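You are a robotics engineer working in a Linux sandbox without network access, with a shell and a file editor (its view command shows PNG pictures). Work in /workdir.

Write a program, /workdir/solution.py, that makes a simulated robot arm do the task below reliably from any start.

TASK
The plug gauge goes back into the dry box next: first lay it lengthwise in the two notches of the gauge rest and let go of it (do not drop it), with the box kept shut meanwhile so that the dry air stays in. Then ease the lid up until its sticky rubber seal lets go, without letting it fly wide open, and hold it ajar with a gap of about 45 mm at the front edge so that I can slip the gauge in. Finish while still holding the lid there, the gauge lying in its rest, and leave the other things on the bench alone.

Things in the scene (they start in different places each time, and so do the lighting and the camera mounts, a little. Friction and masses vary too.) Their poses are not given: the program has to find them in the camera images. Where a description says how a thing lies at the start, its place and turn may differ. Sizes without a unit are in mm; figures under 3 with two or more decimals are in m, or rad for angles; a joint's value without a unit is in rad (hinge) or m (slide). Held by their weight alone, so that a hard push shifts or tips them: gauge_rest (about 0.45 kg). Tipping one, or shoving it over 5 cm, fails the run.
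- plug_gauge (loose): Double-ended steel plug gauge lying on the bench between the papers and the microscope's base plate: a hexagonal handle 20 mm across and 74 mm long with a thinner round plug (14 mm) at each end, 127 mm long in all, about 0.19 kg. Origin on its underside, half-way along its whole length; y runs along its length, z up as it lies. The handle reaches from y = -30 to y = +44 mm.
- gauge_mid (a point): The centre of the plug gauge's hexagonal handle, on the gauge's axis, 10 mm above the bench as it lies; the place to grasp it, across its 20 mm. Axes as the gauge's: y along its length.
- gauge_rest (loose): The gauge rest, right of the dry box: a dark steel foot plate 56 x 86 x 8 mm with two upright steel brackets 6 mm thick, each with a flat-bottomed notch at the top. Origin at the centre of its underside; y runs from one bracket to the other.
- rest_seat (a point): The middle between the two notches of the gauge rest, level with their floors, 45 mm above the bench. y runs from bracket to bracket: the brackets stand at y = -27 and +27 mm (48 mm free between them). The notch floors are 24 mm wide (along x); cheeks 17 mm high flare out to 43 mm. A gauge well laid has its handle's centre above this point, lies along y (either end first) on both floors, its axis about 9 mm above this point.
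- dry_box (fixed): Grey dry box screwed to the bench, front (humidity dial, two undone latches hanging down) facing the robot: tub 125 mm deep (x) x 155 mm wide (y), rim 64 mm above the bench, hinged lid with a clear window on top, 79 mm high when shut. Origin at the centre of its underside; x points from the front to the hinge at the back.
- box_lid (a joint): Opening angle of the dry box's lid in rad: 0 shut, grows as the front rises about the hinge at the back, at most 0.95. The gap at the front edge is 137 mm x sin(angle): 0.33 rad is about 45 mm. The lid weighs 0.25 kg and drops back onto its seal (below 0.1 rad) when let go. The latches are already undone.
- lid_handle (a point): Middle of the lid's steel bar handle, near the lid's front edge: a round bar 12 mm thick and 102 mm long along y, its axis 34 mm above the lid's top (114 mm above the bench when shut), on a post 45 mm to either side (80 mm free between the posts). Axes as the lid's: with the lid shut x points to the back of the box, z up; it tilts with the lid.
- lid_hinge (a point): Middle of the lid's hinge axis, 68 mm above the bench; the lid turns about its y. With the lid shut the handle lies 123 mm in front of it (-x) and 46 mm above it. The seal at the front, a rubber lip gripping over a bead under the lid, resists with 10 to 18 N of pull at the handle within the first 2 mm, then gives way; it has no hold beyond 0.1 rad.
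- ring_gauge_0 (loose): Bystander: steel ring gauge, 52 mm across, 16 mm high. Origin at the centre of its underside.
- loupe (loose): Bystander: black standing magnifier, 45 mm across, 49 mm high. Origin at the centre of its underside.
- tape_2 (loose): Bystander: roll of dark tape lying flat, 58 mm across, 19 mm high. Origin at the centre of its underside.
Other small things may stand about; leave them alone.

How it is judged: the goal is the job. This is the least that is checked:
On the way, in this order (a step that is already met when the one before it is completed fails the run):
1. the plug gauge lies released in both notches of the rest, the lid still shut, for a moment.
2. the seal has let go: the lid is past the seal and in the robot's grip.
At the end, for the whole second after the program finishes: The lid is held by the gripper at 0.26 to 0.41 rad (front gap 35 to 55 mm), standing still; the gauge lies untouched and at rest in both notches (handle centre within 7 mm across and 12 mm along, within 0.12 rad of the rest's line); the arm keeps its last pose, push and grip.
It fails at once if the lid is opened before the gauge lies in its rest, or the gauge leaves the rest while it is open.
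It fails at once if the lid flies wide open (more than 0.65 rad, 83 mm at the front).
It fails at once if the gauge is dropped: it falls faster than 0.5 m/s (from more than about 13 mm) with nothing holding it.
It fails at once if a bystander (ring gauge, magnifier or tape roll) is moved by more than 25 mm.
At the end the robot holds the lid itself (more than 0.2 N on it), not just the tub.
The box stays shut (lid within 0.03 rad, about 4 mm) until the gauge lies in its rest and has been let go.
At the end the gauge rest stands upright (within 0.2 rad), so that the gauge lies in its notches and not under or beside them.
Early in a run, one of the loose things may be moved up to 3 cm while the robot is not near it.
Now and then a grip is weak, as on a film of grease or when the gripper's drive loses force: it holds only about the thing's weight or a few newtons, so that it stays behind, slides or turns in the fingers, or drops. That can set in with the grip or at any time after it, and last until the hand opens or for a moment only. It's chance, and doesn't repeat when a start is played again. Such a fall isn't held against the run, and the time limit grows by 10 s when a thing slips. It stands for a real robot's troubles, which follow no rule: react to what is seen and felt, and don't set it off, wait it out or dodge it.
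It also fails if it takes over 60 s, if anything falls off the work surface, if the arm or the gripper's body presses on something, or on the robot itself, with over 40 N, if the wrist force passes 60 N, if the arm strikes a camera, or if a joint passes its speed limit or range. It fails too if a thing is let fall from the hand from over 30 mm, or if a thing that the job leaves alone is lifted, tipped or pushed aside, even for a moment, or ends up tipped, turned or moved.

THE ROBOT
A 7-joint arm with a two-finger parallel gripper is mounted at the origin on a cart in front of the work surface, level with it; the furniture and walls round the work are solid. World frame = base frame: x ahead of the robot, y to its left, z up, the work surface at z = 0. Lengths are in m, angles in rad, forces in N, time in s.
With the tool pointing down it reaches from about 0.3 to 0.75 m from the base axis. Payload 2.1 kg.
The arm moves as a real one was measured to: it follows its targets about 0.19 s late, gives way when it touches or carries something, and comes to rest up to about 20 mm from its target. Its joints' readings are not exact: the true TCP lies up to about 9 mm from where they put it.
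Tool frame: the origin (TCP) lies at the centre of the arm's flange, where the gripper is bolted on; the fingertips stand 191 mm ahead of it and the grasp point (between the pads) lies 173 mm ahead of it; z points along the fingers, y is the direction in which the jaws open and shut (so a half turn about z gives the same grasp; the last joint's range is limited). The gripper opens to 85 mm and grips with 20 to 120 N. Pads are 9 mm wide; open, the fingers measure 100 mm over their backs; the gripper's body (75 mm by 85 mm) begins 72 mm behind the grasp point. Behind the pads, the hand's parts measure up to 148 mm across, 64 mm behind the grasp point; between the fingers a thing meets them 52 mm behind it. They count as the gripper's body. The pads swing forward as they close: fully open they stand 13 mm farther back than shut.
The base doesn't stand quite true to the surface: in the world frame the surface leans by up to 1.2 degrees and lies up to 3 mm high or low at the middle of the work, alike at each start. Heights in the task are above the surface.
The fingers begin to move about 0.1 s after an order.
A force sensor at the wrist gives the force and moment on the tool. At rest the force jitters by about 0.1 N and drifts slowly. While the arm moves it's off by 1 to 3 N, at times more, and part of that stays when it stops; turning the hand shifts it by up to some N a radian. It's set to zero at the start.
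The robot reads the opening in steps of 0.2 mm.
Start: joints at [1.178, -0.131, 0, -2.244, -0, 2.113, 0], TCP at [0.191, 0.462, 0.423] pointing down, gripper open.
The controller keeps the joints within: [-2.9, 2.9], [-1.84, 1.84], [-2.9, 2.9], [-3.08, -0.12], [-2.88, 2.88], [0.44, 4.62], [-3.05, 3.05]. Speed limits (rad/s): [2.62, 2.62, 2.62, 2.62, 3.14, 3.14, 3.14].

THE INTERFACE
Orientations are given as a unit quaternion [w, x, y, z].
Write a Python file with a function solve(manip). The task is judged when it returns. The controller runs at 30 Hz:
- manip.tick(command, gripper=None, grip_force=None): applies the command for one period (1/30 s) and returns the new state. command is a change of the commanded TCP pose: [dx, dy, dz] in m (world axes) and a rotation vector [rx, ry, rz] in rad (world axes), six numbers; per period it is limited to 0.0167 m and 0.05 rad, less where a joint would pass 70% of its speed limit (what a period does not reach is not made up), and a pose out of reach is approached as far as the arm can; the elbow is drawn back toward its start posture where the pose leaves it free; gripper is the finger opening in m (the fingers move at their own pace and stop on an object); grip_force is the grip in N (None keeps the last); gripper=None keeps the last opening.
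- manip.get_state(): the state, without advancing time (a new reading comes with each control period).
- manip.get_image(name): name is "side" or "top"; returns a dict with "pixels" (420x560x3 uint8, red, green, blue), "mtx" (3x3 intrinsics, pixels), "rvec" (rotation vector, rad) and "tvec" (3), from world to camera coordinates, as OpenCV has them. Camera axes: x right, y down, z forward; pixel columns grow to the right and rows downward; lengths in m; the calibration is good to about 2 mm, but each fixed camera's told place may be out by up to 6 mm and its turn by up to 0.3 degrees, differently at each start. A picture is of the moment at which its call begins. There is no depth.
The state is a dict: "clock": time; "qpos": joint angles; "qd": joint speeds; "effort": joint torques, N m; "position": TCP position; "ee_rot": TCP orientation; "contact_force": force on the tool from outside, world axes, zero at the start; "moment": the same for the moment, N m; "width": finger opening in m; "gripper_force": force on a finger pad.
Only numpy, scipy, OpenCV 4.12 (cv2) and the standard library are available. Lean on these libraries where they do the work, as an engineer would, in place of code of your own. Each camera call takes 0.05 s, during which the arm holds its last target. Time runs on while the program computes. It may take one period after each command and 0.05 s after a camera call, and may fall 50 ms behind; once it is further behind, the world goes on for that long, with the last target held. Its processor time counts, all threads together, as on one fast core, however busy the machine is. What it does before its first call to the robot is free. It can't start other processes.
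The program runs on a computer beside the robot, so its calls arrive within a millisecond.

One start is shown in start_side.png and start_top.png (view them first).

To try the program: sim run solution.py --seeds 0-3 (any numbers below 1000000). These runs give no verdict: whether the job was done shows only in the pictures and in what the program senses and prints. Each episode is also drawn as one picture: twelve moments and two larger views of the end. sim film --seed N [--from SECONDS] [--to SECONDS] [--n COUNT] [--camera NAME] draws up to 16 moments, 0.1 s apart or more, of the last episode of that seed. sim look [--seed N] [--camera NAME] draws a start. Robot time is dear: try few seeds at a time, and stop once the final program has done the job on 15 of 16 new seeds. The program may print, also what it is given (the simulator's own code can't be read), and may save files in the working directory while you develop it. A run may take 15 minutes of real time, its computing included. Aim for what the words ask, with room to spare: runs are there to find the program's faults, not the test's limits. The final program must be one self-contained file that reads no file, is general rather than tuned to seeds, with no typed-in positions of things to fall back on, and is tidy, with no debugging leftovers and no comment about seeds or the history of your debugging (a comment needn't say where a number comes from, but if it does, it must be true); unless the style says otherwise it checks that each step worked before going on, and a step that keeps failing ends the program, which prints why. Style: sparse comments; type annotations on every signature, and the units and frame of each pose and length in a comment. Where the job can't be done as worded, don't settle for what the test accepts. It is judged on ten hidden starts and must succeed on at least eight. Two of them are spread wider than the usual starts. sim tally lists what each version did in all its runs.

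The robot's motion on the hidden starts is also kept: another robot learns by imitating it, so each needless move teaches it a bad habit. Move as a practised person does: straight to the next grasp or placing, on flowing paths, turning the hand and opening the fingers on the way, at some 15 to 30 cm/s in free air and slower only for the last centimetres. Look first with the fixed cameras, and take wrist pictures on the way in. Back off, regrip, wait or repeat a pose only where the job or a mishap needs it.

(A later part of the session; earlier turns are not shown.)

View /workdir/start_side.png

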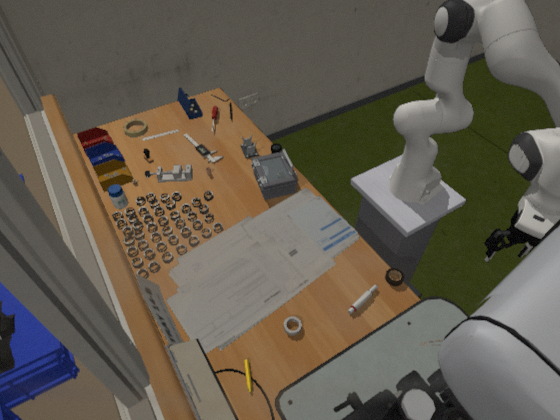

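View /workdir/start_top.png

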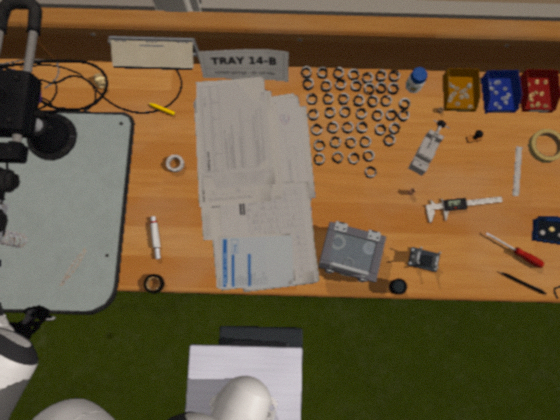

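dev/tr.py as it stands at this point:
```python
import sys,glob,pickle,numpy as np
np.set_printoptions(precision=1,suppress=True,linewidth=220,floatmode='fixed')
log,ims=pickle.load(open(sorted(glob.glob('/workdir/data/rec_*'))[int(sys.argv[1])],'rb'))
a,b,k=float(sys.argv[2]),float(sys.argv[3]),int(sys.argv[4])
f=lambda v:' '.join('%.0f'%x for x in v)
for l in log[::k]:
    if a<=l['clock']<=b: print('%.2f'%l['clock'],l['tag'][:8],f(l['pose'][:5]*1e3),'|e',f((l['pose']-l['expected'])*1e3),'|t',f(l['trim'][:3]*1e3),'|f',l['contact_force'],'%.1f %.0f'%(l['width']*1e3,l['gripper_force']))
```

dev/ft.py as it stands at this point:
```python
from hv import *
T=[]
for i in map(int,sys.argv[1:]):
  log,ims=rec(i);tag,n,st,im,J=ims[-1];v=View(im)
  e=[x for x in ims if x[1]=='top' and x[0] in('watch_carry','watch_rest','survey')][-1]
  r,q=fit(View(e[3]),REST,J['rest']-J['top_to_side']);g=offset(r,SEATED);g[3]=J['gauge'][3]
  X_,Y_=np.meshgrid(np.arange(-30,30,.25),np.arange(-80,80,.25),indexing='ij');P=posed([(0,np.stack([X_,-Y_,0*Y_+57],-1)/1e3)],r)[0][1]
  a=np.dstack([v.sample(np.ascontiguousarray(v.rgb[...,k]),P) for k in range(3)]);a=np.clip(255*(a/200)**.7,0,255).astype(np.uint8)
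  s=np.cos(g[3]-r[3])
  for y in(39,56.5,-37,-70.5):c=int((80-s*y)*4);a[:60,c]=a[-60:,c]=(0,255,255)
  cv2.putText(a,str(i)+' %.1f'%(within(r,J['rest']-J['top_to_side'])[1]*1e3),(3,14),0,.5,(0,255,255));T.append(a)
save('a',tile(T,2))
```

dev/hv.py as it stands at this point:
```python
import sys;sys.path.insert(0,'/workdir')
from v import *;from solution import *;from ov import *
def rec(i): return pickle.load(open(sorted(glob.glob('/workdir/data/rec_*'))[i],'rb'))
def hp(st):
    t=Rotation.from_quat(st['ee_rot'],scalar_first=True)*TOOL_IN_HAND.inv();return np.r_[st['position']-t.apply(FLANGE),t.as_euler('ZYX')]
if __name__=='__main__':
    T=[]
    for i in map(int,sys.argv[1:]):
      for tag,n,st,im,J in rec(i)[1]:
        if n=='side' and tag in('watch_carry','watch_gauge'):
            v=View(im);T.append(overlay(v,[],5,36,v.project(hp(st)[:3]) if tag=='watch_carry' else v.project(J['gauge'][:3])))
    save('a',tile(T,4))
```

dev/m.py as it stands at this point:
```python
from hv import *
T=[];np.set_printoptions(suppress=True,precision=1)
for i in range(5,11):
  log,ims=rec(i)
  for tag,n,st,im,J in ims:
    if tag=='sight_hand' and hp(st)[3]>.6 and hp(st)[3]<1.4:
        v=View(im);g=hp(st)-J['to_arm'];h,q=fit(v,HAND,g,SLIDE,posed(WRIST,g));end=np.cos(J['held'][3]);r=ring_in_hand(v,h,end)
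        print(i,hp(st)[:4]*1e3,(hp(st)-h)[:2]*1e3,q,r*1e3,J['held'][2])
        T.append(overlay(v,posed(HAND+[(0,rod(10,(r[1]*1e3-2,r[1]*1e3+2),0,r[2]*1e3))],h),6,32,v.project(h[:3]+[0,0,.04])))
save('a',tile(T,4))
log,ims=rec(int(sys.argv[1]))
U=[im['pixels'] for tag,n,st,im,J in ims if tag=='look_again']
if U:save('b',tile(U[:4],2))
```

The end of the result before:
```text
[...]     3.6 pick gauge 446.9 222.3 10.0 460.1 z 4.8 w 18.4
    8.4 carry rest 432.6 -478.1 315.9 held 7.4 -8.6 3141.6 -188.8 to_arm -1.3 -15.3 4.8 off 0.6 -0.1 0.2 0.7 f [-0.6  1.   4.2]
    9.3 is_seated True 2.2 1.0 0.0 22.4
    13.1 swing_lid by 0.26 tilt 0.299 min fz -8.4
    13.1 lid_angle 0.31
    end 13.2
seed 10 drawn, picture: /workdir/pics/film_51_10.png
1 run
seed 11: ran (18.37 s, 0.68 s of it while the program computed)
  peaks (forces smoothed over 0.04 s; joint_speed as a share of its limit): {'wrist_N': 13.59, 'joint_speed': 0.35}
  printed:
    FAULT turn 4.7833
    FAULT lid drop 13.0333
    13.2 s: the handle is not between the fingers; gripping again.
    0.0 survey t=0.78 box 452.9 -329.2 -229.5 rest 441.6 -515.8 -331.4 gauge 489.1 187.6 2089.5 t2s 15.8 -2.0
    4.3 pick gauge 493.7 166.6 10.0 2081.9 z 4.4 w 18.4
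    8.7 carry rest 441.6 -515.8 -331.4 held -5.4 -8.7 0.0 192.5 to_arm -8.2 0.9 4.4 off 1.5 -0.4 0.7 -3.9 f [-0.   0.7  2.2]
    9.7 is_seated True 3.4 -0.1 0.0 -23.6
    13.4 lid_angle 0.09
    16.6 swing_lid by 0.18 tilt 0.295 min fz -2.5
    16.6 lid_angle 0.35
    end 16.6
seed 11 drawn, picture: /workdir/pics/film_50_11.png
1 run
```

```bash
cd /workdir/dev; python3 tr.py -2 11.2 12.8 2;  python3 tr.py -2 3.2 8.5 6; python3 ft.py -2 -1
```

```bash
cd /workdir; time sim run dev/rec.py --seeds 20-27 | grep -v drawn
```

```text
11.22 break_se 437 -307 117 -167 -4 |e -0 -0 -0 -0 -0 0 |t 2 1 -1 |f [ 1.9 -0.9  0.8] 8.6 63
11.28 break_se 437 -307 117 -167 -4 |e -0 0 -0 -0 -0 0 |t 2 1 -1 |f [ 2.6 -1.4 -1.2] 8.6 63
11.35 break_se 437 -307 117 -167 -4 |e -1 0 -1 -0 0 1 |t 2 1 -1 |f [ 2.9 -1.8 -2.3] 8.6 63
11.42 break_se 438 -307 117 -167 -3 |e -1 0 -3 -0 0 1 |t 2 1 -1 |f [ 4.0 -3.0 -6.8] 8.6 62
11.48 break_se 438 -307 118 -167 -3 |e -2 0 -4 -0 1 2 |t 2 1 -1 |f [ 4.5 -3.2 -8.1] 8.6 62
11.55 break_se 438 -307 118 -167 -2 |e -2 0 -6 -0 0 1 |t 2 1 -1 |f [ 3.7 -1.0 -2.5] 12.2 1
11.62 break_se 438 -307 118 -168 -0 |e -3 1 -8 -1 1 2 |t 2 1 -1 |f [ 1.5 -2.1 -1.1] 13.4 1
11.68 break_se 439 -306 121 -168 4 |e -3 2 -8 -1 4 3 |t 2 1 -1 |f [ 0.7 -0.6 -2.5] 13.4 1
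11.75 swing_li 438 -305 123 -168 12 |e -3 2 -3 -1 -24 5 |t 3 1 2 |f [ 2.6 -2.7 -9.9] 8.3 62
11.82 swing_li 438 -305 123 -167 18 |e -2 2 -3 -1 -19 4 |t 3 1 3 |f [ 2.5 -2.1 -6.2] 8.3 62
11.88 swing_li 438 -306 123 -166 28 |e -3 2 -3 1 -9 4 |t 4 1 3 |f [ 2.3 -1.0 -5.1] 8.3 62
11.95 swing_li 438 -306 123 -166 37 |e -3 2 -3 0 -3 4 |t 4 1 4 |f [ 1.8 -1.4 -6.0] 8.3 62
12.02 swing_li 438 -306 123 -166 53 |e -3 2 -4 0 3 3 |t 5 1 5 |f [ 1.2 -1.2 -7.8] 8.3 62
12.08 swing_li 439 -306 123 -166 72 |e -4 2 -6 1 9 3 |t 5 1 6 |f [ 0.6 -0.1 -5.7] 8.3 62
12.15 swing_li 439 -306 124 -166 93 |e -4 2 -7 1 12 4 |t 6 1 7 |f [ 1.1 -0.2 -1.9] 8.3 63
12.22 swing_li 441 -306 128 -166 114 |e -4 2 -5 1 12 5 |t 6 1 8 |f [ 1.9 -0.7  2.4] 8.3 63
12.28 swing_li 444 -307 135 -166 132 |e -2 1 -1 0 9 5 |t 7 1 8 |f [ 3.6 -1.6 -1.9] 8.3 63
12.35 swing_li 448 -308 143 -166 148 |e 1 1 4 0 3 4 |t 6 1 8 |f [ 5.2 -1.2 -3.9] 8.3 62
12.42 swing_li 451 -309 148 -166 166 |e 2 0 7 0 -1 3 |t 6 1 7 |f [ 3.5 -1.5 -3.9] 8.3 62
12.48 swing_li 452 -309 150 -167 189 |e 3 0 7 -0 1 3 |t 5 1 6 |f [ 2.4 -1.0 -3.8] 8.3 62
12.55 swing_li 453 -309 151 -167 213 |e 2 0 5 -0 4 3 |t 5 1 5 |f [ 1.6 -1.1 -2.8] 8.3 63
12.62 swing_li 453 -309 151 -168 235 |e 1 0 4 -1 6 3 |t 4 1 4 |f [ 1.9 -0.5 -1.9] 8.3 63
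12.68 swing_li 454 -310 152 -168 254 |e 0 0 3 -2 7 3 |t 4 1 4 |f [ 2.6 -0.9 -1.9] 8.3 63
12.75 swing_li 455 -310 153 -169 269 |e 0 0 2 -2 6 3 |t 4 1 4 |f [ 2.8 -0.6 -1.6] 8.3 63
3.25 pick 447 218 22 3602 2 |e 1 -0 -0 1 2 1 |t 3 1 -2 |f [ 0.0 -1.5 -0.1] 54.1 0
3.45 pick 447 220 24 3603 4 |e 1 1 -2 1 4 -3 |t 3 1 -2 |f [ 1.1 -1.6  0.9] 35.6 2
3.65 pick 448 221 26 3602 7 |e 2 3 -1 1 7 -7 |t 3 1 -2 |f [ 0.6 -1.6 -1.5] 18.4 51
3.85 lower_al 447 221 26 3603 5 |e 2 2 -2 1 5 -8 |t 2 -1 -1 |f [ 0.5 -2.2 -2.3] 18.4 51
4.05 lower_al 447 219 36 3602 -2 |e 1 1 -2 2 -2 -4 |t 2 -1 -0 |f [ 0.6 -0.7 -4.0] 18.4 51
4.25 lower_al 449 213 69 3568 -1 |e 2 3 1 2 -1 -5 |t 1 -2 -0 |f [-0.2  0.3 -1.6] 18.4 51
4.45 lower_al 455 186 100 3439 1 |e 3 3 3 -0 1 -6 |t 1 -2 -1 |f [-0.5 -2.2 -1.4] 18.4 51
4.65 lower_al 464 138 118 3227 1 |e 2 0 2 -3 1 -7 |t 1 -2 -1 |f [-0.3 -2.8 -0.9] 18.4 51
4.85 lower_al 473 89 129 3000 -0 |e 1 -0 0 -4 -0 -8 |t 1 -2 -1 |f [ 1.4  0.0 -0.5] 18.4 51
5.05 lower_al 480 40 137 2772 -3 |e -1 1 -1 -3 -3 -9 |t 1 -2 -1 |f [-0.3 -1.1 -2.5] 18.4 51
5.25 lower_al 490 -8 147 2545 -2 |e -1 2 1 -2 -2 -10 |t 1 -2 -1 |f [-0.5  1.1 -1.6] 18.4 51
5.45 lower_al 500 -59 154 2317 1 |e -0 1 2 -1 1 -5 |t 1 -3 -1 |f [ 0.8  0.3 -3.5] 18.4 51
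5.75 lower_al 514 -129 160 2022 1 |e -1 6 0 48 1 -3 |t 1 -3 -1 |f [ 1.0  3.4 -3.2] 18.4 51
5.95 lower_al 519 -177 164 1799 -2 |e -0 5 1 55 -2 -3 |t 1 -4 -1 |f [ 1.4  2.0 -2.5] 18.4 51
6.15 lower_al 517 -229 168 1518 -1 |e -0 -3 2 5 -1 -4 |t 1 -4 -1 |f [ 1.4 -0.4 -2.8] 18.4 51
6.35 lower_al 513 -277 170 1270 -1 |e 0 -3 1 -11 -1 -3 |t 1 -3 -2 |f [ 3.2  1.9 -3.6] 18.4 51
6.60 lower_al 501 -335 172 1006 -0 |e 2 1 0 11 -0 -2 |t 1 -3 -2 |f [ 2.3  2.7 -1.4] 18.4 51
6.80 lower_al 483 -387 175 763 -2 |e 1 -1 1 -4 -2 -2 |t 1 -3 -2 |f [ 4.3  1.3 -1.6] 18.4 51
7.00 lower_al 458 -441 174 529 -2 |e -1 -3 1 -13 -2 -2 |t 1 -3 -2 |f [ 3.1  1.0 -2.1] 18.4 51
7.20 lower_al 439 -478 166 369 -1 |e -2 -3 1 -11 -1 -1 |t 1 -2 -2 |f [ 2.8 -1.1 -2.2] 18.4 51
7.45 lower_al 432 -489 136 317 5 |e -2 -1 2 -4 5 3 |t 2 -1 -3 |f [ 3.3  1.3 -1.8] 18.4 51
7.70 lower_al 433 -493 94 313 9 |e -1 -0 -1 -3 9 1 |t 2 -1 -3 |f [ 3.7 -0.1 -2.1] 18.4 51
7.90 lower_al 432 -497 77 309 7 |e -1 0 -2 -7 7 2 |t 3 -1 -2 |f [ 3.2  0.2 -2.7] 18.4 51
8.10 lower_al 434 -499 72 307 -1 |e 0 0 -1 -9 -1 2 |t 3 -1 -1 |f [ 3.5  0.7 -1.6] 18.4 51
8.30 lower_al 434 -500 69 312 -5 |e 1 0 1 -4 -5 1 |t 2 -1 -1 |f [ 3.5  0.7 -1.3] 18.4 51
8.50 seat 435 -502 67 321 -5 |e 1 -1 4 5 -5 -3 |t 2 -1 -2 |f [3.6 0.3 0.2] 22.0 0
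```

```text
seed 20: ran (16.06 s, 0.66 s of it while the program computed)
  peaks (forces smoothed over 0.04 s; joint_speed as a share of its limit): {'wrist_N': 13.14, 'joint_speed': 0.38}
  printed:
    0.0 survey t=0.68 box 458.2 -331.0 9.9 rest 456.6 -533.0 454.0 gauge 629.3 273.7 4475.3 t2s 8.4 1.4
    4.5 pick gauge 629.3 273.7 10.0 4475.3 z 5.1 w 18.4
    9.4 carry rest 456.6 -533.0 454.0 held -1.4 -9.0 3141.6 104.6 to_arm -5.9 0.6 5.1 off -0.5 -1.7 0.0 4.6 f [-0.6 -0.   2.4]
    10.3 is_seated True -0.8 -3.4 0.0 4.5
    14.2 swing_lid by 0.26 tilt 0.299 min fz -0.2
    14.2 lid_angle 0.33
    end 14.3
seed 21: ran (16.96 s, 0.44 s of it while the program computed)
  peaks (forces smoothed over 0.04 s; joint_speed as a share of its limit): {'wrist_N': 13.35, 'joint_speed': 0.4}
  printed:
    0.0 survey t=0.54 box 476.0 -335.6 -206.9 rest 454.2 -525.6 -343.2 gauge 587.4 202.4 5037.6 t2s -11.3 -1.6
    4.4 pick gauge 587.4 202.4 10.0 5037.6 z 4.7 w 18.4
    9.0 carry rest 475.5 -527.3 -379.5 held 1.1 -8.5 3141.6 -32.9 to_arm 4.8 -8.1 4.7 off 0.8 -0.6 0.2 -0.4 f [-0.2  0.7  3.9]
    9.9 is_seated True 0.5 3.4 0.0 -21.2
    13.9 swing_lid by 0.27 tilt 0.297 min fz -2.6
    13.9 lid_angle 0.51
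    15.2 swing_lid by -0.17 tilt 0.137 min fz -1.6
    end 15.2
seed 22: ran (26.49 s, 0.41 s of it while the program computed)
  peaks (forces smoothed over 0.04 s; joint_speed as a share of its limit): {'wrist_N': 13.12, 'joint_speed': 0.33}
  printed:
    5.2 s: the gauge has turned in the fingers; looking again.
    0.0 survey t=0.51 box 510.0 -263.4 71.5 rest 504.4 -431.9 315.5 gauge 484.9 213.5 4300.0 t2s -1.6 1.2
    4.0 pick gauge 484.9 213.5 10.0 4300.0 z 5.0 w 18.4
    11.6 look_again 487.2 208.3 15.2 4298.3
    15.1 pick gauge 487.2 208.3 15.2 4298.3 z 5.0 w 18.4
    19.0 carry rest 504.4 -431.9 313.2 held -4.4 -8.6 3141.6 -199.0 to_arm 3.6 -3.8 5.0 off -1.1 0.2 4.8 1.6 f [-0.8  0.1  2.5]
    20.8 is_seated True 1.6 3.2 0.0 -0.0
    24.7 swing_lid by 0.26 tilt 0.299 min fz -1.9
    24.7 lid_angle 0.29
    end 24.8
seed 23: ran (15.62 s, 0.27 s of it while the program computed)
  peaks (forces smoothed over 0.04 s; joint_speed as a share of its limit): {'wrist_N': 13.46, 'joint_speed': 0.31}
  printed:
    0.0 survey t=0.37 box 466.9 -288.3 -192.8 rest 454.1 -483.7 -267.4 gauge 596.3 319.5 5087.1 t2s -0.3 0.8
    4.0 pick gauge 596.3 319.5 10.0 5087.1 z 5.7 w 18.4
    8.8 carry rest 440.0 -492.6 -256.2 held -1.4 -8.3 3141.6 -4.1 to_arm -0.8 -0.4 5.7 off 1.6 -0.5 -0.6 -3.3 f [-0.5  0.6  3.7]
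    9.8 is_seated True 0.2 5.2 0.0 29.9
    13.8 swing_lid by 0.26 tilt 0.287 min fz -2.8
    13.8 lid_angle 0.33
    end 13.9
seed 24: ran (15.98 s, 0.75 s of it while the program computed)
  peaks (forces smoothed over 0.04 s; joint_speed as a share of its limit): {'wrist_N': 13.38, 'joint_speed': 0.4}
  printed:
    0.0 survey t=0.85 box 449.8 -349.1 6.6 rest 454.6 -538.6 -378.0 gauge 613.4 205.5 1011.1 t2s 7.8 -13.6
    4.7 pick gauge 613.4 205.5 10.0 1011.1 z 4.6 w 18.4
    9.3 carry rest 454.6 -538.6 -378.0 held -5.5 -9.3 0.0 -135.6 to_arm -2.3 3.1 4.6 off 0.8 0.1 0.3 -4.0 f [0.2 0.4 2.2]
    10.2 is_seated True 1.2 -3.0 0.0 -5.6
    14.2 swing_lid by 0.26 tilt 0.296 min fz -1.9
    14.2 lid_angle 0.33
    end 14.2
seed 25: ran (15.57 s, 0.55 s of it while the program computed)
  peaks (forces smoothed over 0.04 s; joint_speed as a share of its limit): {'wrist_N': 13.13, 'joint_speed': 0.32}
  printed:
    0.0 survey t=0.65 box 481.8 -353.8 -63.0 rest 456.4 -527.9 283.0 gauge 506.4 289.8 5425.7 t2s 0.9 9.0
    4.0 pick gauge 506.4 289.8 10.0 5425.7 z 5.1 w 18.4
    8.9 carry rest 441.1 -508.5 278.2 held -5.7 -8.6 3141.6 -54.4 to_arm 4.0 -11.3 5.1 off 0.8 -0.1 -0.4 -3.9 f [0.1 0.6 3.3]
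    9.9 is_seated True 2.8 0.9 0.0 -21.2
    13.8 swing_lid by 0.26 tilt 0.295 min fz -1.9
    13.8 lid_angle 0.39
    end 13.8
seed 26: ran (14.88 s, 0.52 s of it while the program computed)
  peaks (forces smoothed over 0.04 s; joint_speed as a share of its limit): {'wrist_N': 12.9, 'joint_speed': 0.36}
  printed:
    0.0 survey t=0.62 box 458.5 -273.3 100.8 rest 471.4 -452.0 -312.4 gauge 455.9 259.1 2749.1 t2s 8.8 2.5
    3.9 pick gauge 426.3 257.3 10.0 2751.9 z 5.3 w 18.4
    8.3 carry rest 471.4 -452.0 -312.4 held -1.6 -8.6 0.0 -188.1 to_arm -1.2 -8.0 5.3 off 0.6 0.3 2.5 -1.7 f [-0.5  0.2  2.7]
    9.3 is_seated True 0.1 0.5 0.0 11.3
    13.1 swing_lid by 0.26 tilt 0.298 min fz -1.3
    13.1 lid_angle 0.33
    end 13.2
seed 27: ran (21.37 s, 0.24 s of it while the program computed)
  peaks (forces smoothed over 0.04 s; joint_speed as a share of its limit): {'wrist_N': 13.68, 'joint_speed': 0.35}
  printed:
    4.6 s: the gauge slipped out of the fingers; looking again.
    0.0 survey t=0.34 box 454.4 -267.7 -82.2 rest 460.4 -447.5 -276.4 gauge 579.8 187.5 4584.9 t2s -9.5 10.9
    4.2 pick gauge 579.8 187.5 10.0 4584.9 z 4.6 w 18.4
    6.7 look_again 579.4 190.9 11.7 4571.2
    10.4 pick gauge 579.4 190.9 11.7 4571.2 z 4.6 w 18.4
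    14.6 carry rest 460.3 -447.1 -275.8 held -2.7 -8.3 3141.6 -86.3 to_arm 6.9 -12.5 4.6 off 0.8 0.7 0.4 -0.9 f [-0.3  0.7  3.3]
    15.6 is_seated True -1.4 5.1 0.0 39.3
    19.6 swing_lid by 0.27 tilt 0.302 min fz -3.8
    19.6 lid_angle 0.35
    end 19.6
8 run

real	5m46.293s
user	0m0.054s
sys	0m0.033s
```

```bash
cd /workdir/dev; cat > m.py <<'E'
from hv import *
np.set_printoptions(linewidth=250,precision=2,suppress=True)
N=len(glob.glob('/workdir/data/rec_*'));T=[]
for i in range(N-8,N):
  log,ims=rec(i);J=ims[-1][4];print(i,log[-1]['clock'],J['box'][:2])
  for tag,n,st,im,K in ims:
    v=View(im)
    if tag=='open_lid' and abs(J['box'][0]-.476)<.001:
        b=J['box'];c=v.project(b[:3]+[0,0,.08]);T+=[overlay(v,[],7,32,c),overlay(v,posed(TUB,b)+posed(LID,swung(b,offset(b,HINGE),.33)),7,32,c),overlay(View(ims[1][3]),posed(BOX,b),7,32,c)]
    if tag=='sight_hand' and hp(st)[3]>.6 and hp(st)[3]<1.4 and apart(hp(st),J['rest'])>.1:
        g=hp(st)-K['to_arm'];h,q=fit(v,HAND,g,SLIDE,posed(WRIST,g));end=np.cos(K['held'][3]);r=ring_in_hand(v,h,end)
        places = block((0,), end * np.arange(8, 70), np.arange(-60, 40));red=v.sample(v.redness(),posed([(0,places)],h)[0][1]).reshape(62,100);red=cv2.GaussianBlur(red,(0,0),1.5,sigmaY=3.5)
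        print('  ',red.max(),cv2.GaussianBlur(v.sample(v.redness(),posed([(0,places)],h)[0][1]).reshape(62,100),(0,0),3.5,sigmaY=1.5).max(),r)
        if abs(J['box'][0]-.51)<.001: T.append(overlay(v,[],7,32,v.project(h[:3]+[0,0,.04])))
save('a',tile(T,3))
E
python3 m.py
```

View /workdir/pics/a.png

```text
17 14.6583 [ 0.46 -0.33]
   0.03321289 0.04948799 [ 0.   -0.04 -0.  ]
18 15.5583 [ 0.48 -0.34]
   0.036088258 0.051748063 [ 0.   -0.04 -0.01]
19 14.2167 [ 0.47 -0.29]
   0.028920934 0.04641524 [ 0.   -0.04 -0.01]
20 25.0917 [ 0.51 -0.26]
   0.018844154 0.026115885 None
   0.028959349 0.041721486 [ 0.   -0.04 -0.02]
21 14.5833 [ 0.45 -0.35]
   0.03902582 0.06348749 [ 0.    0.03 -0.01]
22 14.1667 [ 0.48 -0.35]
   0.039295357 0.0582031 [ 0.   -0.04 -0.01]
23 13.4833 [ 0.46 -0.27]
   0.03589936 0.044472486 [ 0.    0.04 -0.02]
24 19.975 [ 0.45 -0.27]
   0.033911467 0.045956243 [ 0.   -0.04 -0.01]
```

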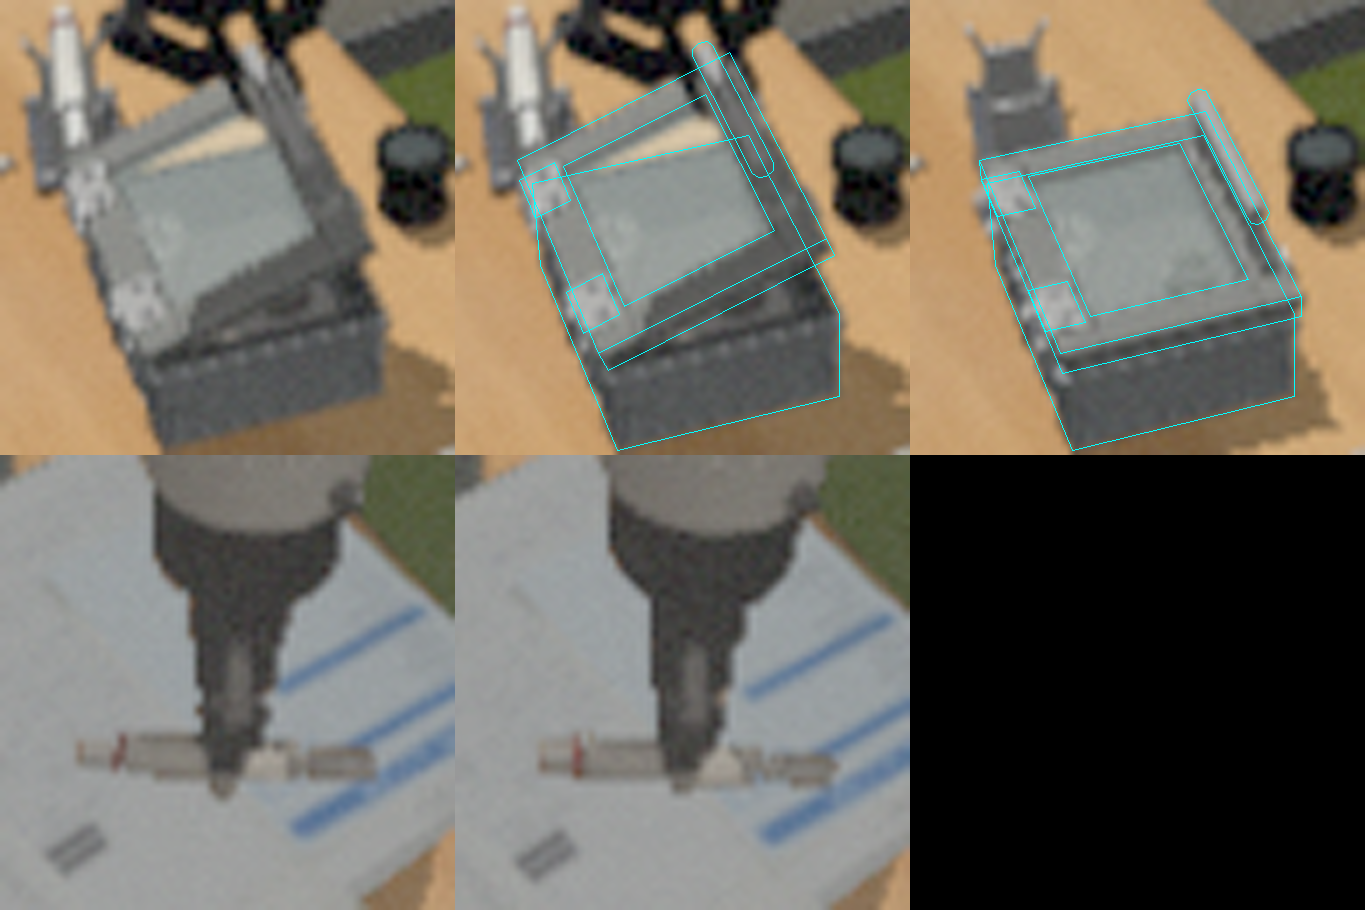

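```bash
cd /workdir && cat -n solution.py | sed -n 1,420p
```

```bash
cd /workdir && cat -n solution.py | sed -n 420,900p
```

```bash
cd /workdir/dev && cat n.py rec.py hv.py ft.py la.py; ls ../data
```

```text
     1	"""Lay the plug gauge in its rest, then hold the dry box's lid ajar.
     2	
     3	Lengths are in m and angles in rad, in the world frame, unless a comment says otherwise.
     4	"""
     5	from __future__ import annotations
     6	
     7	from collections.abc import Callable, Iterator, Sequence
     8	from itertools import product
     9	from typing import Any
    10	
    11	import cv2
    12	import numpy as np
    13	from scipy.interpolate import BSpline
    14	from scipy.optimize import approx_fprime, least_squares
    15	from scipy.spatial.transform import Rotation
    16	
    17	cv2.setNumThreads(1)
    18	
    19	Array = np.ndarray
    20	Pose = np.ndarray  # x, y, z in m, then turns about z, y', x'' in rad; world frame
    21	Model = list[tuple[int, Array]]  # convex parts in drawing order: colour index, corners in m
    22	X, Y, Z, YAW, TILT, PITCH = np.eye(6)  # unit steps of a Pose
    23	
    24	
    25	class Mishap(Exception):
    26	    """A step did not work."""
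    27	
    28	
    29	def turn_of(pose: Pose) -> Rotation:
    30	    return Rotation.from_euler("ZYX", pose[3:])
    31	
    32	
    33	def offset(pose: Pose, step: Sequence[float] | Array) -> Pose:
    34	    """The pose shifted by a step (m, the pose's own frame)."""
    35	    return np.r_[pose[:3] + turn_of(pose).apply(step), pose[3:]]
    36	
    37	
    38	def within(frame: Pose, pose: Pose) -> Array:
    39	    """Where a pose lies (m, axes and origin of the given frame)."""
    40	    return turn_of(frame).inv().apply((pose - frame)[:3])
    41	
    42	
    43	def at_height(pose: Pose, z: float) -> Pose:
    44	    """The pose raised or lowered to z (m, world frame)."""
    45	    return pose + (z - pose[2]) * Z
    46	
    47	
    48	def apart(a: Pose, b: Pose) -> float:
    49	    """Horizontal distance (m)."""
    50	    return float(np.linalg.norm((a - b)[:2]))
    51	
    52	
    53	def swung(pose: Pose, hinge: Pose, angle: float) -> Pose:
    54	    """A pose lined up with the hinge, turned by an angle (rad) about the hinge's y."""
    55	    turn = Rotation.from_rotvec(angle * turn_of(hinge).apply([0, 1, 0]))
    56	    return np.r_[hinge[:3] + turn.apply(pose[:3] - hinge[:3]), pose[3:]] + angle * TILT
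    57	
    58	
    59	def nearest_half_turn(yaw: float, to: float) -> float:
    60	    return to + (yaw - to + np.pi / 2) % np.pi - np.pi / 2
    61	
    62	
    63	# ---------------------------------------------------------------- shapes
    64	
    65	def block(x: Sequence[float], y: Sequence[float], z: Sequence[float]) -> Array:
    66	    """Corners (m) of a cuboid given by its extents (mm, the thing's frame)."""
    67	    return np.array(list(product(x, y, z))) / 1000
    68	
    69	
    70	def rod(radius: float, y: Sequence[float], x: float = 0, z: float = 0) -> Array:
    71	    """Corners (m) of a round bar along y (arguments in mm, the thing's frame)."""
    72	    turns = np.arange(8) * np.pi / 4
    73	    return np.array([(x + radius * np.cos(t), end, z + radius * np.sin(t))
    74	                     for end in y for t in turns]) / 1000
    75	
    76	
    77	def link(a: Sequence[float], b: Sequence[float], thick: float, wide: float) -> Array:
    78	    """Corners (m) of a finger link between two x, z points (arguments in mm, hand frame)."""
    79	    return np.vstack([rod(thick / 2, (-wide / 2, wide / 2), *end) for end in (a, b)])
    80	
    81	
    82	def posed(model: Model, pose: Pose) -> Model:
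    83	    """The model carried from its own frame into the world frame."""
    84	    turn = turn_of(pose).as_matrix()
    85	    return [(colour, corners @ turn.T + pose[:3]) for colour, corners in model]
    86	
    87	
    88	# Gauge frame: origin at the handle's centre, y towards the red ring.
    89	GAUGE = [(0, rod(7, (-70.5, 56.5))), (0, rod(10, (-37, 37))), (1, rod(10, (37, 41)))]
    90	GAUGE_OUTLINE = [(0, rod(7, np.linspace(-70.5, 56.5, 20)))]
    91	RING_Y = 0.039  # m, gauge frame
    92	AXIS_HEIGHT = 0.010  # m, of the gauge over what it lies on
    93	
    94	# Rest and box frames: origin at the centre of the underside.
    95	REST = [(0, block((-28, 28), (-43, 43), (0, 8)))] + [
    96	    part for y in ((-30, -24), (24, 30)) for part in (
    97	        (1, block((-17, 17), y, (8, 45))), (2, block((-12, 12), y, (45,))),
    98	        (1, np.vstack([block((-12, -17), y, (45,)), block((-21.5, -25), y, (62,))])),
    99	        (1, np.vstack([block((12, 17), y, (45,)), block((21.5, 25), y, (62,))])))]
   100	SEATED = (0, 0, 0.054)  # m, rest frame: the centre of a gauge well laid
   101	
   102	TUB = [(0, block((-62.5, 62.5), (-77.5, 77.5), (4, 65)))]
   103	RIM = [(5, block((-62, 62), (-77, 77), (64,)))]
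   104	LID = [(0, block((-65, 65), (-81, 81), (65, 79))), (1, block((-65, 65), (-81, 81), (79,))),
   105	       (2, block((-43, 43), (-59, 59), (79,))), (3, block((47, 68), (31, 64), (80,))),
   106	       (3, block((47, 68), (-64, -31), (80,))), (4, rod(6, (-51, 51), -52, 114))]
   107	BOX = TUB + LID
   108	LID_CORNER = np.array([0.069, 0.082, 0.079])  # m, box frame
   109	HANDLE = (-0.052, 0, 0.114)  # m, box frame
   110	HINGE = (0.071, 0, 0.068)  # m, box frame
   111	
   112	# Hand frame: origin at the grasp point, x along the jaws' travel, z up towards the wrist.
   113	HAND = [(0, rod(35, (120, 165))[:, [0, 2, 1]]), (0, block((-30, 30), (-17, 17), (86, 120)))] + [
   114	    part for s in (-1, 1) for part in (
   115	        (1, block((9 * s, 16 * s), (-5, 5), (-18, 38))),
   116	        (0, block((16 * s, 19 * s), (-5, 5), (10, 42))),
   117	        (0, link((32 * s, 109), (58.5 * s, 88.5), 6, 16)),
   118	        (0, link((58.5 * s, 88.5), (34 * s, 48), 9.5, 16)),
   119	        (0, link((13 * s, 104), (17 * s, 42), 9, 25)),
   120	        (0, link((34 * s, 48), (14 * s, 45), 5, 16)))]
   121	WRIST = [(0, rod(55, (165, 260))[:, [0, 2, 1]])]
   122	
   123	# Rough looks (woodiness, log brightness) of the bench and of each colour index.
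   124	BOX_LOOK = np.array([[0.9, 0.2], [0, -0.2], [0, 0], [0, 0], [0, 0.3], [0, 0.2]])
   125	REST_LOOK = np.array([[1, 0.5], [0, -0.2], [0, 0], [0, 0.5]])
   126	
   127	
   128	# ---------------------------------------------------------------- vision
   129	
   130	SLIDE = (X / 1000, Y / 1000)  # fitting steps, each moving an outline by about 1 mm
   131	SLIDE_AND_TURN = (*SLIDE, YAW / 50)
   132	RED_ENOUGH = 0.02
   133	
   134	
   135	class View:
   136	    """One picture with its calibration; a pixel is (column, row)."""
   137	
   138	    def __init__(self, image: dict[str, Any], halved: bool = False) -> None:
   139	        turn = cv2.Rodrigues(np.asarray(image["rvec"], float))[0]
   140	        self.image = image
   141	        self.camera = image["mtx"] @ np.c_[turn, np.ravel(image["tvec"])]
   142	        self.eye = -turn.T @ np.ravel(image["tvec"])  # m, world frame
   143	        self.rgb = image["pixels"].astype(np.float32)
   144	        if halved:
   145	            self.rgb, self.camera = cv2.pyrDown(self.rgb), self.camera * [[0.5], [0.5], [1]]
   146	
   147	    def project(self, points: Array) -> Array:
   148	        """Pixels of points (m, world frame)."""
   149	        rays = points @ self.camera[:, :3].T + self.camera[:, 3]
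   150	        return rays[..., :2] / rays[..., 2:]
   151	
   152	    def on_plane(self, pixels: Array, z: float) -> Array:
   153	        """Points (m, world frame) at height z (m) that are seen at the pixels."""
   154	        rays = np.insert(pixels, 2, 1, axis=-1) @ np.linalg.inv(self.camera[:, :3]).T
   155	        return self.eye + rays * (z - self.eye[2]) / rays[..., 2:]
   156	
   157	    def sample(self, picture: Array, points: Array) -> Array:
   158	        """A one-channel picture's values at a grid of points (m, world frame)."""
   159	        pixels = self.project(points).astype(np.float32).reshape(len(points), -1, 2)
   160	        return cv2.remap(picture, pixels, None, cv2.INTER_LINEAR).reshape(points.shape[:-1])
   161	
   162	    def window(self, model: Model, margin: int) -> tuple[Array, Array]:
   163	        """Corner and size (pixels) of the part of the picture round a posed model."""
   164	        pixels = self.project(np.vstack([corners for _, corners in model]))
   165	        limit = np.array(self.rgb.shape[1::-1])
   166	        low = np.clip(pixels.min(0) - margin, 0, limit - 8).astype(int)
   167	        return low, np.clip(pixels.max(0) + margin + 1, low + 8, limit).astype(int) - low
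   168	
   169	    def features(self, low: Array, size: Array) -> Array:
   170	        """Woodiness, log brightness and redness of each pixel in a window."""
   171	        r, g, b = cv2.split(self.rgb[low[1]:low[1] + size[1], low[0]:low[0] + size[0]])
   172	        total = r + g + b + 60
   173	        return cv2.merge([3.3 * (r - b) / total, 0.8 * np.log(total), 3.3 * (r - 2 * g + b) / total])
   174	
   175	    def redness(self) -> Array:
   176	        """How much redder each pixel is than its surroundings; wood and grey count alike."""
   177	        r, g, b = cv2.split(cv2.GaussianBlur(self.rgb, (0, 0), 0.7))
   178	        red = np.maximum((r - 2 * g + b) / cv2.blur(r + g + b + 60, (7, 7)), -0.005)
   179	        return red - cv2.blur(red, (9, 9))
   180	
   181	    def draw(self, model: Model, low: Array, size: Array) -> Array:
   182	        """Share of each pixel in a window that goes to the background and to each colour."""
   183	        fine = 4
   184	        labels = np.zeros(size[::-1] * fine, np.uint8)
   185	        for colour, corners in model:
   186	            pixels = ((self.project(corners) - low + 0.5) * fine - 0.5) * 16
   187	            cv2.fillConvexPoly(labels, cv2.convexHull(pixels.astype(np.int32)), colour + 1, shift=4)
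   188	        shares = [cv2.resize((labels == k) * np.uint8(255), size, interpolation=cv2.INTER_AREA)
   189	                  for k in range(max(colour for colour, _ in model) + 2)]
   190	        return cv2.GaussianBlur(cv2.merge(shares).astype(np.float32) / 255, (5, 5), 0.7)
   191	
   192	
   193	class Patch:
   194	    """The pixels round a posed model, to be explained by drawings with freely chosen colours."""
   195	
   196	    def __init__(self, view: View, model: Model, hidden_by: Model | None = None) -> None:
   197	        self.view = view
   198	        self.low, self.size = view.window(model, 7)
   199	        features = view.features(self.low, self.size)
   200	        inside = (view.draw(model, self.low, self.size)[..., 0] < 0.5).astype(np.uint8)
   201	        self.mask = cv2.dilate(inside, np.ones((7, 7))) > 0
   202	        if hidden_by:
   203	            self.mask &= view.draw(hidden_by, self.low, self.size)[..., 0] > 0.97
   204	        around = 1.0001 - cv2.dilate(inside, np.ones((5, 5)))[..., None].astype(np.float32)
   205	        self.backdrop = (cv2.GaussianBlur(features * around, (0, 0), 2.5)
   206	                         / cv2.GaussianBlur(around, (0, 0), 2.5)[..., None])[self.mask]
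   207	        self.seen = features[self.mask]
   208	
   209	    def misfit(self, model: Model) -> Array:
   210	        shares = self.view.draw(model, self.low, self.size)[self.mask].astype(float)
   211	        wanted = self.seen - shares[:, :1] * self.backdrop
   212	        colours = np.linalg.solve(shares.T @ shares + 1e-3 * np.eye(shares.shape[1]), shares.T @ wanted)
   213	        return (shares @ colours - wanted).ravel()
   214	
   215	    def quality(self, model: Model) -> float:
   216	        """Share of the patch's variance that the posed model explains."""
   217	        return 1 - np.sum(self.misfit(model) ** 2) / np.sum((self.seen - self.seen.mean(0)) ** 2)
   218	
   219	
   220	def fit(view: View, model: Model, pose: Pose, steps: Sequence[Pose] = SLIDE_AND_TURN,
   221	        hidden_by: Model | None = None, rounds: int = 2) -> tuple[Pose, float]:
   222	    """Refine a pose along the given steps; returns it and the fit's quality (0 to 1)."""
   223	
   224	    def misfit(amounts: Array) -> Array:
   225	        return patch.misfit(posed(model, pose + amounts @ steps))
   226	
   227	    def slopes(amounts: Array) -> Array:
   228	        return approx_fprime(amounts, misfit, 0.8)
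   229	
   230	    for _ in range(rounds):
   231	        patch = Patch(view, posed(model, pose), hidden_by)
   232	        if len(patch.seen) < 30:
   233	            return pose, 0.0
   234	        pose = pose + least_squares(misfit, np.zeros(len(steps)), slopes, loss="soft_l1", f_scale=0.15,
   235	                                    x_scale=4.0, xtol=0.05, ftol=3e-3, max_nfev=6).x @ steps
   236	    return pose, patch.quality(posed(model, pose))
   237	
   238	
   239	def search(view: View, model: Model, look: Array, middle: Pose, reach: Sequence[float], turns: Array) -> Pose:
   240	    """Best template match within a reach (m, world x and y) and turns (rad) of a pose."""
   241	    area = [(0, middle[:3] + 1000 * block((-reach[0], reach[0]), (-reach[1], reach[1]), (0,)))]
   242	    low, size = view.window(area, max(view.window(posed(model, middle), 6)[1]) * 2 // 3)
   243	    features = np.ascontiguousarray(view.features(low, size)[..., :2])
   244	    best, found = -1.0, middle
   245	    for turn in turns:
   246	        pose = middle + turn * YAW
   247	        drawn = posed(model, pose)
   248	        corner, extent = view.window(drawn, 3)
   249	        template = (view.draw(drawn, corner, extent) @ look).astype(np.float32)
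   250	        _, score, _, at = cv2.minMaxLoc(cv2.matchTemplate(features, template, cv2.TM_CCOEFF_NORMED))
   251	        if score > best:
   252	            pixel = view.project(pose[:3]) - corner + low + at
   253	            best, found = score, np.r_[view.on_plane(pixel, pose[2]), pose[3:]]
   254	    return found
   255	
   256	
   257	def gauge_guesses(view: View, middle: Pose, reach: float) -> list[Pose]:
   258	    """Poses at a pose's height and within a reach (m) of it where a red spot lies on a bright bar."""
   259	    red = view.redness()
   260	    pixels = np.argwhere((red == cv2.dilate(red, np.ones((7, 7)))) & (red > RED_ENOUGH))[:, ::-1]
   261	    spots, strength = view.on_plane(pixels.astype(float), middle[2] + 0.003), red[pixels[:, 1], pixels[:, 0]]
   262	    near = np.flatnonzero((spots[:, 0] > 0.25) & (np.linalg.norm(spots[:, :2] - middle[:2], axis=1) < reach))
   263	    keep = near[np.argsort(-strength[near])[:120]]
   264	    if not len(keep):
   265	        return []
   266	    spots, strength = spots[keep], strength[keep]
   267	
   268	    yaws = np.arange(120) * np.pi / 60
   269	    along = np.c_[-np.sin(yaws), np.cos(yaws), 0 * yaws]
   270	    stations = np.r_[np.arange(-0.1, -0.005, 0.008), 0.01]  # m from the ring, gauge frame
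   271	    probes = (spots[:, None, None, None] + along[:, None, None] * stations[:, None, None]
   272	              + np.cross(along, [0, 0, 1])[:, None, None] * np.array([[0], [-0.017], [0.017]]))
   273	    seen = view.sample(np.log(cv2.GaussianBlur(view.rgb[..., 2], (0, 0), 0.7) + 10), probes)
   274	    ridge = np.clip(seen[..., 0] - np.maximum(seen[..., 1], seen[..., 2]), -0.3, 0.3)
   275	    contrast = (seen[..., 0] - (seen[..., 1] + seen[..., 2]) / 2).mean(-1)
   276	    score = (ridge.mean(-1) - 0.5 * ridge.std(-1) + 0.03 * contrast) * np.minimum(strength, 0.06)[:, None]
   277	    best = score.argmax(1)
   278	    return [np.r_[(spots[i] - RING_Y * along[best[i]])[:2], middle[2], yaws[best[i]], 0, 0]
   279	            for i in np.argsort(-score.max(1))[:3] if score[i].max() > 0]
   280	
   281	
   282	def triangulated(view: View, pose: Pose, other: View, other_pose: Pose, limit: float) -> Pose:
   283	    """One pose from two sightings at the same assumed height, raised by at most a limit (m)."""
   284	    rays = np.array([pose[:3] - view.eye, other_pose[:3] - other.eye])
   285	    rays /= rays[:, 2:]
   286	    spread = rays[0] - rays[1]
   287	    rise = np.clip(spread @ (other_pose - pose)[:3] / (spread @ spread), 0, limit)
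   288	    return (pose + other_pose) / 2 + rise * np.r_[rays.mean(0), 0, 0, 0]
   289	
   290	
   291	def shows_ring(view: View, gauge: Pose) -> bool:
   292	    """Whether the red ring is seen where a gauge at this pose has it."""
   293	    places = block(range(-6, 7, 2), range(33, 46, 2), (4,))
   294	    return bool(view.sample(view.redness(), posed([(0, places)], gauge)[0][1]).max() > RED_ENOUGH)
   295	
   296	
   297	def ring_in_hand(view: View, hand: Pose, end: float) -> Array | None:
   298	    """Centre (m, hand frame) of the ring on the hand's +y or -y side, seen from about broadside."""
   299	    sight = within(hand, np.r_[view.eye, 0, 0, 0]) * [1, 0, 1]
   300	    facing = 0.008 * sight / np.linalg.norm(sight)  # m, from the axis to the ring's visible half
   301	    places = block((0,), end * np.arange(8, 70), np.arange(-60, 40))
   302	    red = view.sample(view.redness(), posed([(0, places + facing)], hand)[0][1]).reshape(62, 100)
   303	    red = cv2.GaussianBlur(red, (0, 0), 1.5, sigmaY=3.5).ravel()
   304	    if red.max() < RED_ENOUGH:
   305	        return None
   306	    near = np.linalg.norm(places - places[red.argmax()], axis=-1) < 0.012
   307	    return np.average(places[near], axis=0, weights=np.maximum(red[near] - red.max() / 2, 0))
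   308	
   309	
   310	def lid_angle(view: View, box: Pose, hand: Pose) -> float:
   311	    """The lid's opening (rad), good to about 0.03."""
   312	    angles = np.arange(0, 0.55, 0.02)
   313	    boxes = [posed(TUB + RIM, box) + posed(LID, swung(box, offset(box, HINGE), angle)) for angle in angles]
   314	    patch = Patch(view, boxes[0] + boxes[len(boxes) // 2] + boxes[-1], posed(HAND + WRIST, hand))
   315	    best = angles[np.argmax([patch.quality(drawn) for drawn in boxes])]
   316	    return max(float(best) - 0.03, 0.0)  # the best match lies a little high
   317	
   318	
   319	# ---------------------------------------------------------------- motion
   320	
   321	PERIOD = 1 / 30  # s
   322	SPEED, CREEP, ACCELERATION = 0.28, 0.022, 0.7  # m/s, m/s, m/s^2
   323	TURN_RADIUS = 0.245  # m of path that a turn of 1 rad counts as
   324	FLANGE = (0, 0, 0.173)  # m, hand frame
   325	TOOL_IN_HAND = Rotation.from_euler("ZX", [-np.pi / 2, np.pi])
   326	# Modified Denavit-Hartenberg table of the arm: a (m), d (m), alpha (quarter turns).
   327	LINKS = [(0, 0.333, 0), (0, 0, -1), (0, 0.316, 1), (0.0825, 0, 1),
   328	         (-0.0825, 0.384, -1), (0, 0, 1), (0.088, 0.107, 1)]
   329	DELAY = 0.08  # s from a command to the drives
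   330	SMOOTHING = 14.0  # rad/s, bandwidth of the planned motion
   331	# The arm as a spring, damper and mass (SI units): per joint, then at the flange in world axes.
   332	SPRING = ([32, 24, 40, 20, 28, 20, 8], [400] * 3 + [15] * 3)
   333	DAMPER = ([3, 5.3, 3.8, 4.3, 3.3, 1.7, 0.55], [37] * 3 + [2] * 3)
   334	MASS = ([0.25, 0.8, 0.5, 0.05, 0.08, 0.07, 0.02], [3.7] * 3 + [0] * 3)
   335	FRICTION = np.array([0.72, 0.8, 0.47, 0.72, 0.47, 0.51, 0.42])  # N m
   336	OWN_LOAD, GAUGE_LOAD = 2.0, 2.0  # N of weight that the controller does not carry by itself
   337	CLEAR = 0.03  # m of opening at which the fingers have let go
   338	TRIM_LIMIT = np.repeat([0.03, 0.06], 3)  # m, rad
   339	
   340	
   341	def jacobian(joints: Array) -> Array:
   342	    """Flange twist (m, rad, world axes) per joint turn (rad)."""
   343	    turns = Rotation.from_euler("XZ", np.c_[np.array(LINKS)[:, 2] * np.pi / 2, joints]).as_matrix()
   344	    origin, frame, origins, axes = np.zeros(3), np.eye(3), [], []
   345	    for (a, d, _), turn in zip(LINKS, turns):
   346	        origin = origin + frame @ ([a, 0, 0] + d * turn[:, 2])
   347	        frame = frame @ turn
   348	        origins.append(origin)
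   349	        axes.append(frame[:, 2])
   350	    return np.vstack([np.cross(axes, origin - np.array(origins)).T, np.transpose(axes)])
   351	
   352	
   353	def flange_motion(pose: Pose) -> Array:
   354	    """Matrix from a small change of the hand's Pose to the flange's twist (m, rad, world axes)."""
   355	    turn = turn_of(pose)
   356	    axes = np.array([[0, 0, 1], [-np.sin(pose[3]), np.cos(pose[3]), 0], turn.apply([1, 0, 0])])
   357	    return np.block([[np.eye(3), np.cross(axes, turn.apply(FLANGE)).T], [np.zeros((3, 3)), axes.T]])
   358	
   359	
   360	def timed_path(corners: list[Pose], creep: float) -> tuple[Array, Array]:
   361	    """Times (s) and poses along a spline that rounds the corners; slow over the last creep (m)."""
   362	    degree = min(3, len(corners) - 1)
   363	    knots = np.r_[[0] * degree, np.linspace(0, 1, len(corners) - degree + 1), [1] * degree]
   364	    poses = BSpline(knots, np.array(corners), degree)(np.linspace(0, 1, 240))
   365	    steps = np.diff(poses, axis=0)
   366	    lengths = 1e-7 + np.maximum(np.linalg.norm(steps[:, :3], axis=1),
   367	                                TURN_RADIUS * np.linalg.norm(steps[:, 3:], axis=1))
   368	    done = np.r_[0, np.cumsum(lengths)]
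   369	    bend = np.linalg.norm(np.diff(steps[:, :3] / lengths[:, None], axis=0), axis=1) / lengths[1:]
   370	    limit = np.r_[0, np.minimum(SPEED, np.sqrt(ACCELERATION / (bend + 1e-6))), 0]
   371	    if creep:
   372	        limit = np.minimum(limit, CREEP + 5 * np.maximum(done[-1] - done - creep, 0))
   373	    speed = np.sqrt((limit ** 2 + 2 * ACCELERATION * abs(done[:, None] - done)).min(1))
   374	    return np.r_[0, np.cumsum(2 * lengths / (speed[1:] + speed[:-1]))], poses
   375	
   376	
   377	class Arm:
   378	    """Steers the hand frame; its poses are in the world frame as the joints read it."""
   379	
   380	    def __init__(self, manip: Any) -> None:
   381	        self.manip = manip
   382	        self.target = np.pi * YAW
   383	        self.forces: list[Array] = []
   384	        self.read(manip.get_state())
   385	        self.restart_from(self.pose)
   386	        self.sent = (np.array(self.state["position"]), turn_of(self.pose))  # flange place (m), hand turn
   387	        self.trim = np.zeros(6)  # learnt Pose offset that keeps the arm on the plan
   388	        self.nudge = np.zeros(6)  # Pose correction for the path in progress
   389	        self.opening, self.grip, self.load = 0.085, 50.0, OWN_LOAD  # m, N, N
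   390	
   391	    def read(self, state: dict[str, Any]) -> None:
   392	        self.state, self.clock, self.width = state, state["clock"], state["width"]
   393	        turn = Rotation.from_quat(state["ee_rot"], scalar_first=True) * TOOL_IN_HAND.inv()
   394	        self.pose = np.r_[state["position"] - turn.apply(FLANGE), turn.as_euler("ZYX")]
   395	        self.pose[3] += 2 * np.pi * round((self.target[3] - self.pose[3]) / (2 * np.pi))
   396	        self.force = np.array(state["contact_force"])
   397	        self.forces = self.forces[-13:] + [self.force]
   398	
   399	    def look(self, name: str) -> View:
   400	        return View(self.manip.get_image(name))
   401	
   402	    def usual_force(self) -> Array:
   403	        """The force (N, world axes) of a moment ago."""
   404	        return np.median(self.forces[:10], axis=0)
   405	
   406	    def new_force(self) -> Array:
   407	        """Force (N, world axes) that has just set in."""
   408	        return np.mean(self.forces[-2:], axis=0) - self.usual_force()
   409	
   410	    def touched(self) -> bool:
   411	        """Whether a slow descent has just met something."""
   412	        return bool(np.linalg.norm(self.rate[:3]) < 0.07 and self.new_force()[2] > 2.2)
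   413	
   414	    def is_still(self) -> bool:
   415	        return bool(abs(self.state["qd"]).max() < 0.02 and np.linalg.norm(self.rate[:3]) < 0.005)
   416	
   417	    def restart_from(self, pose: Pose) -> None:
   418	        """Drop what is left of a move, so that the next one starts from the pose."""
   419	        self.target, self.plan, self.rate = pose, pose, np.zeros(6)
   420	        self.planned = [(self.clock, pose)]
```

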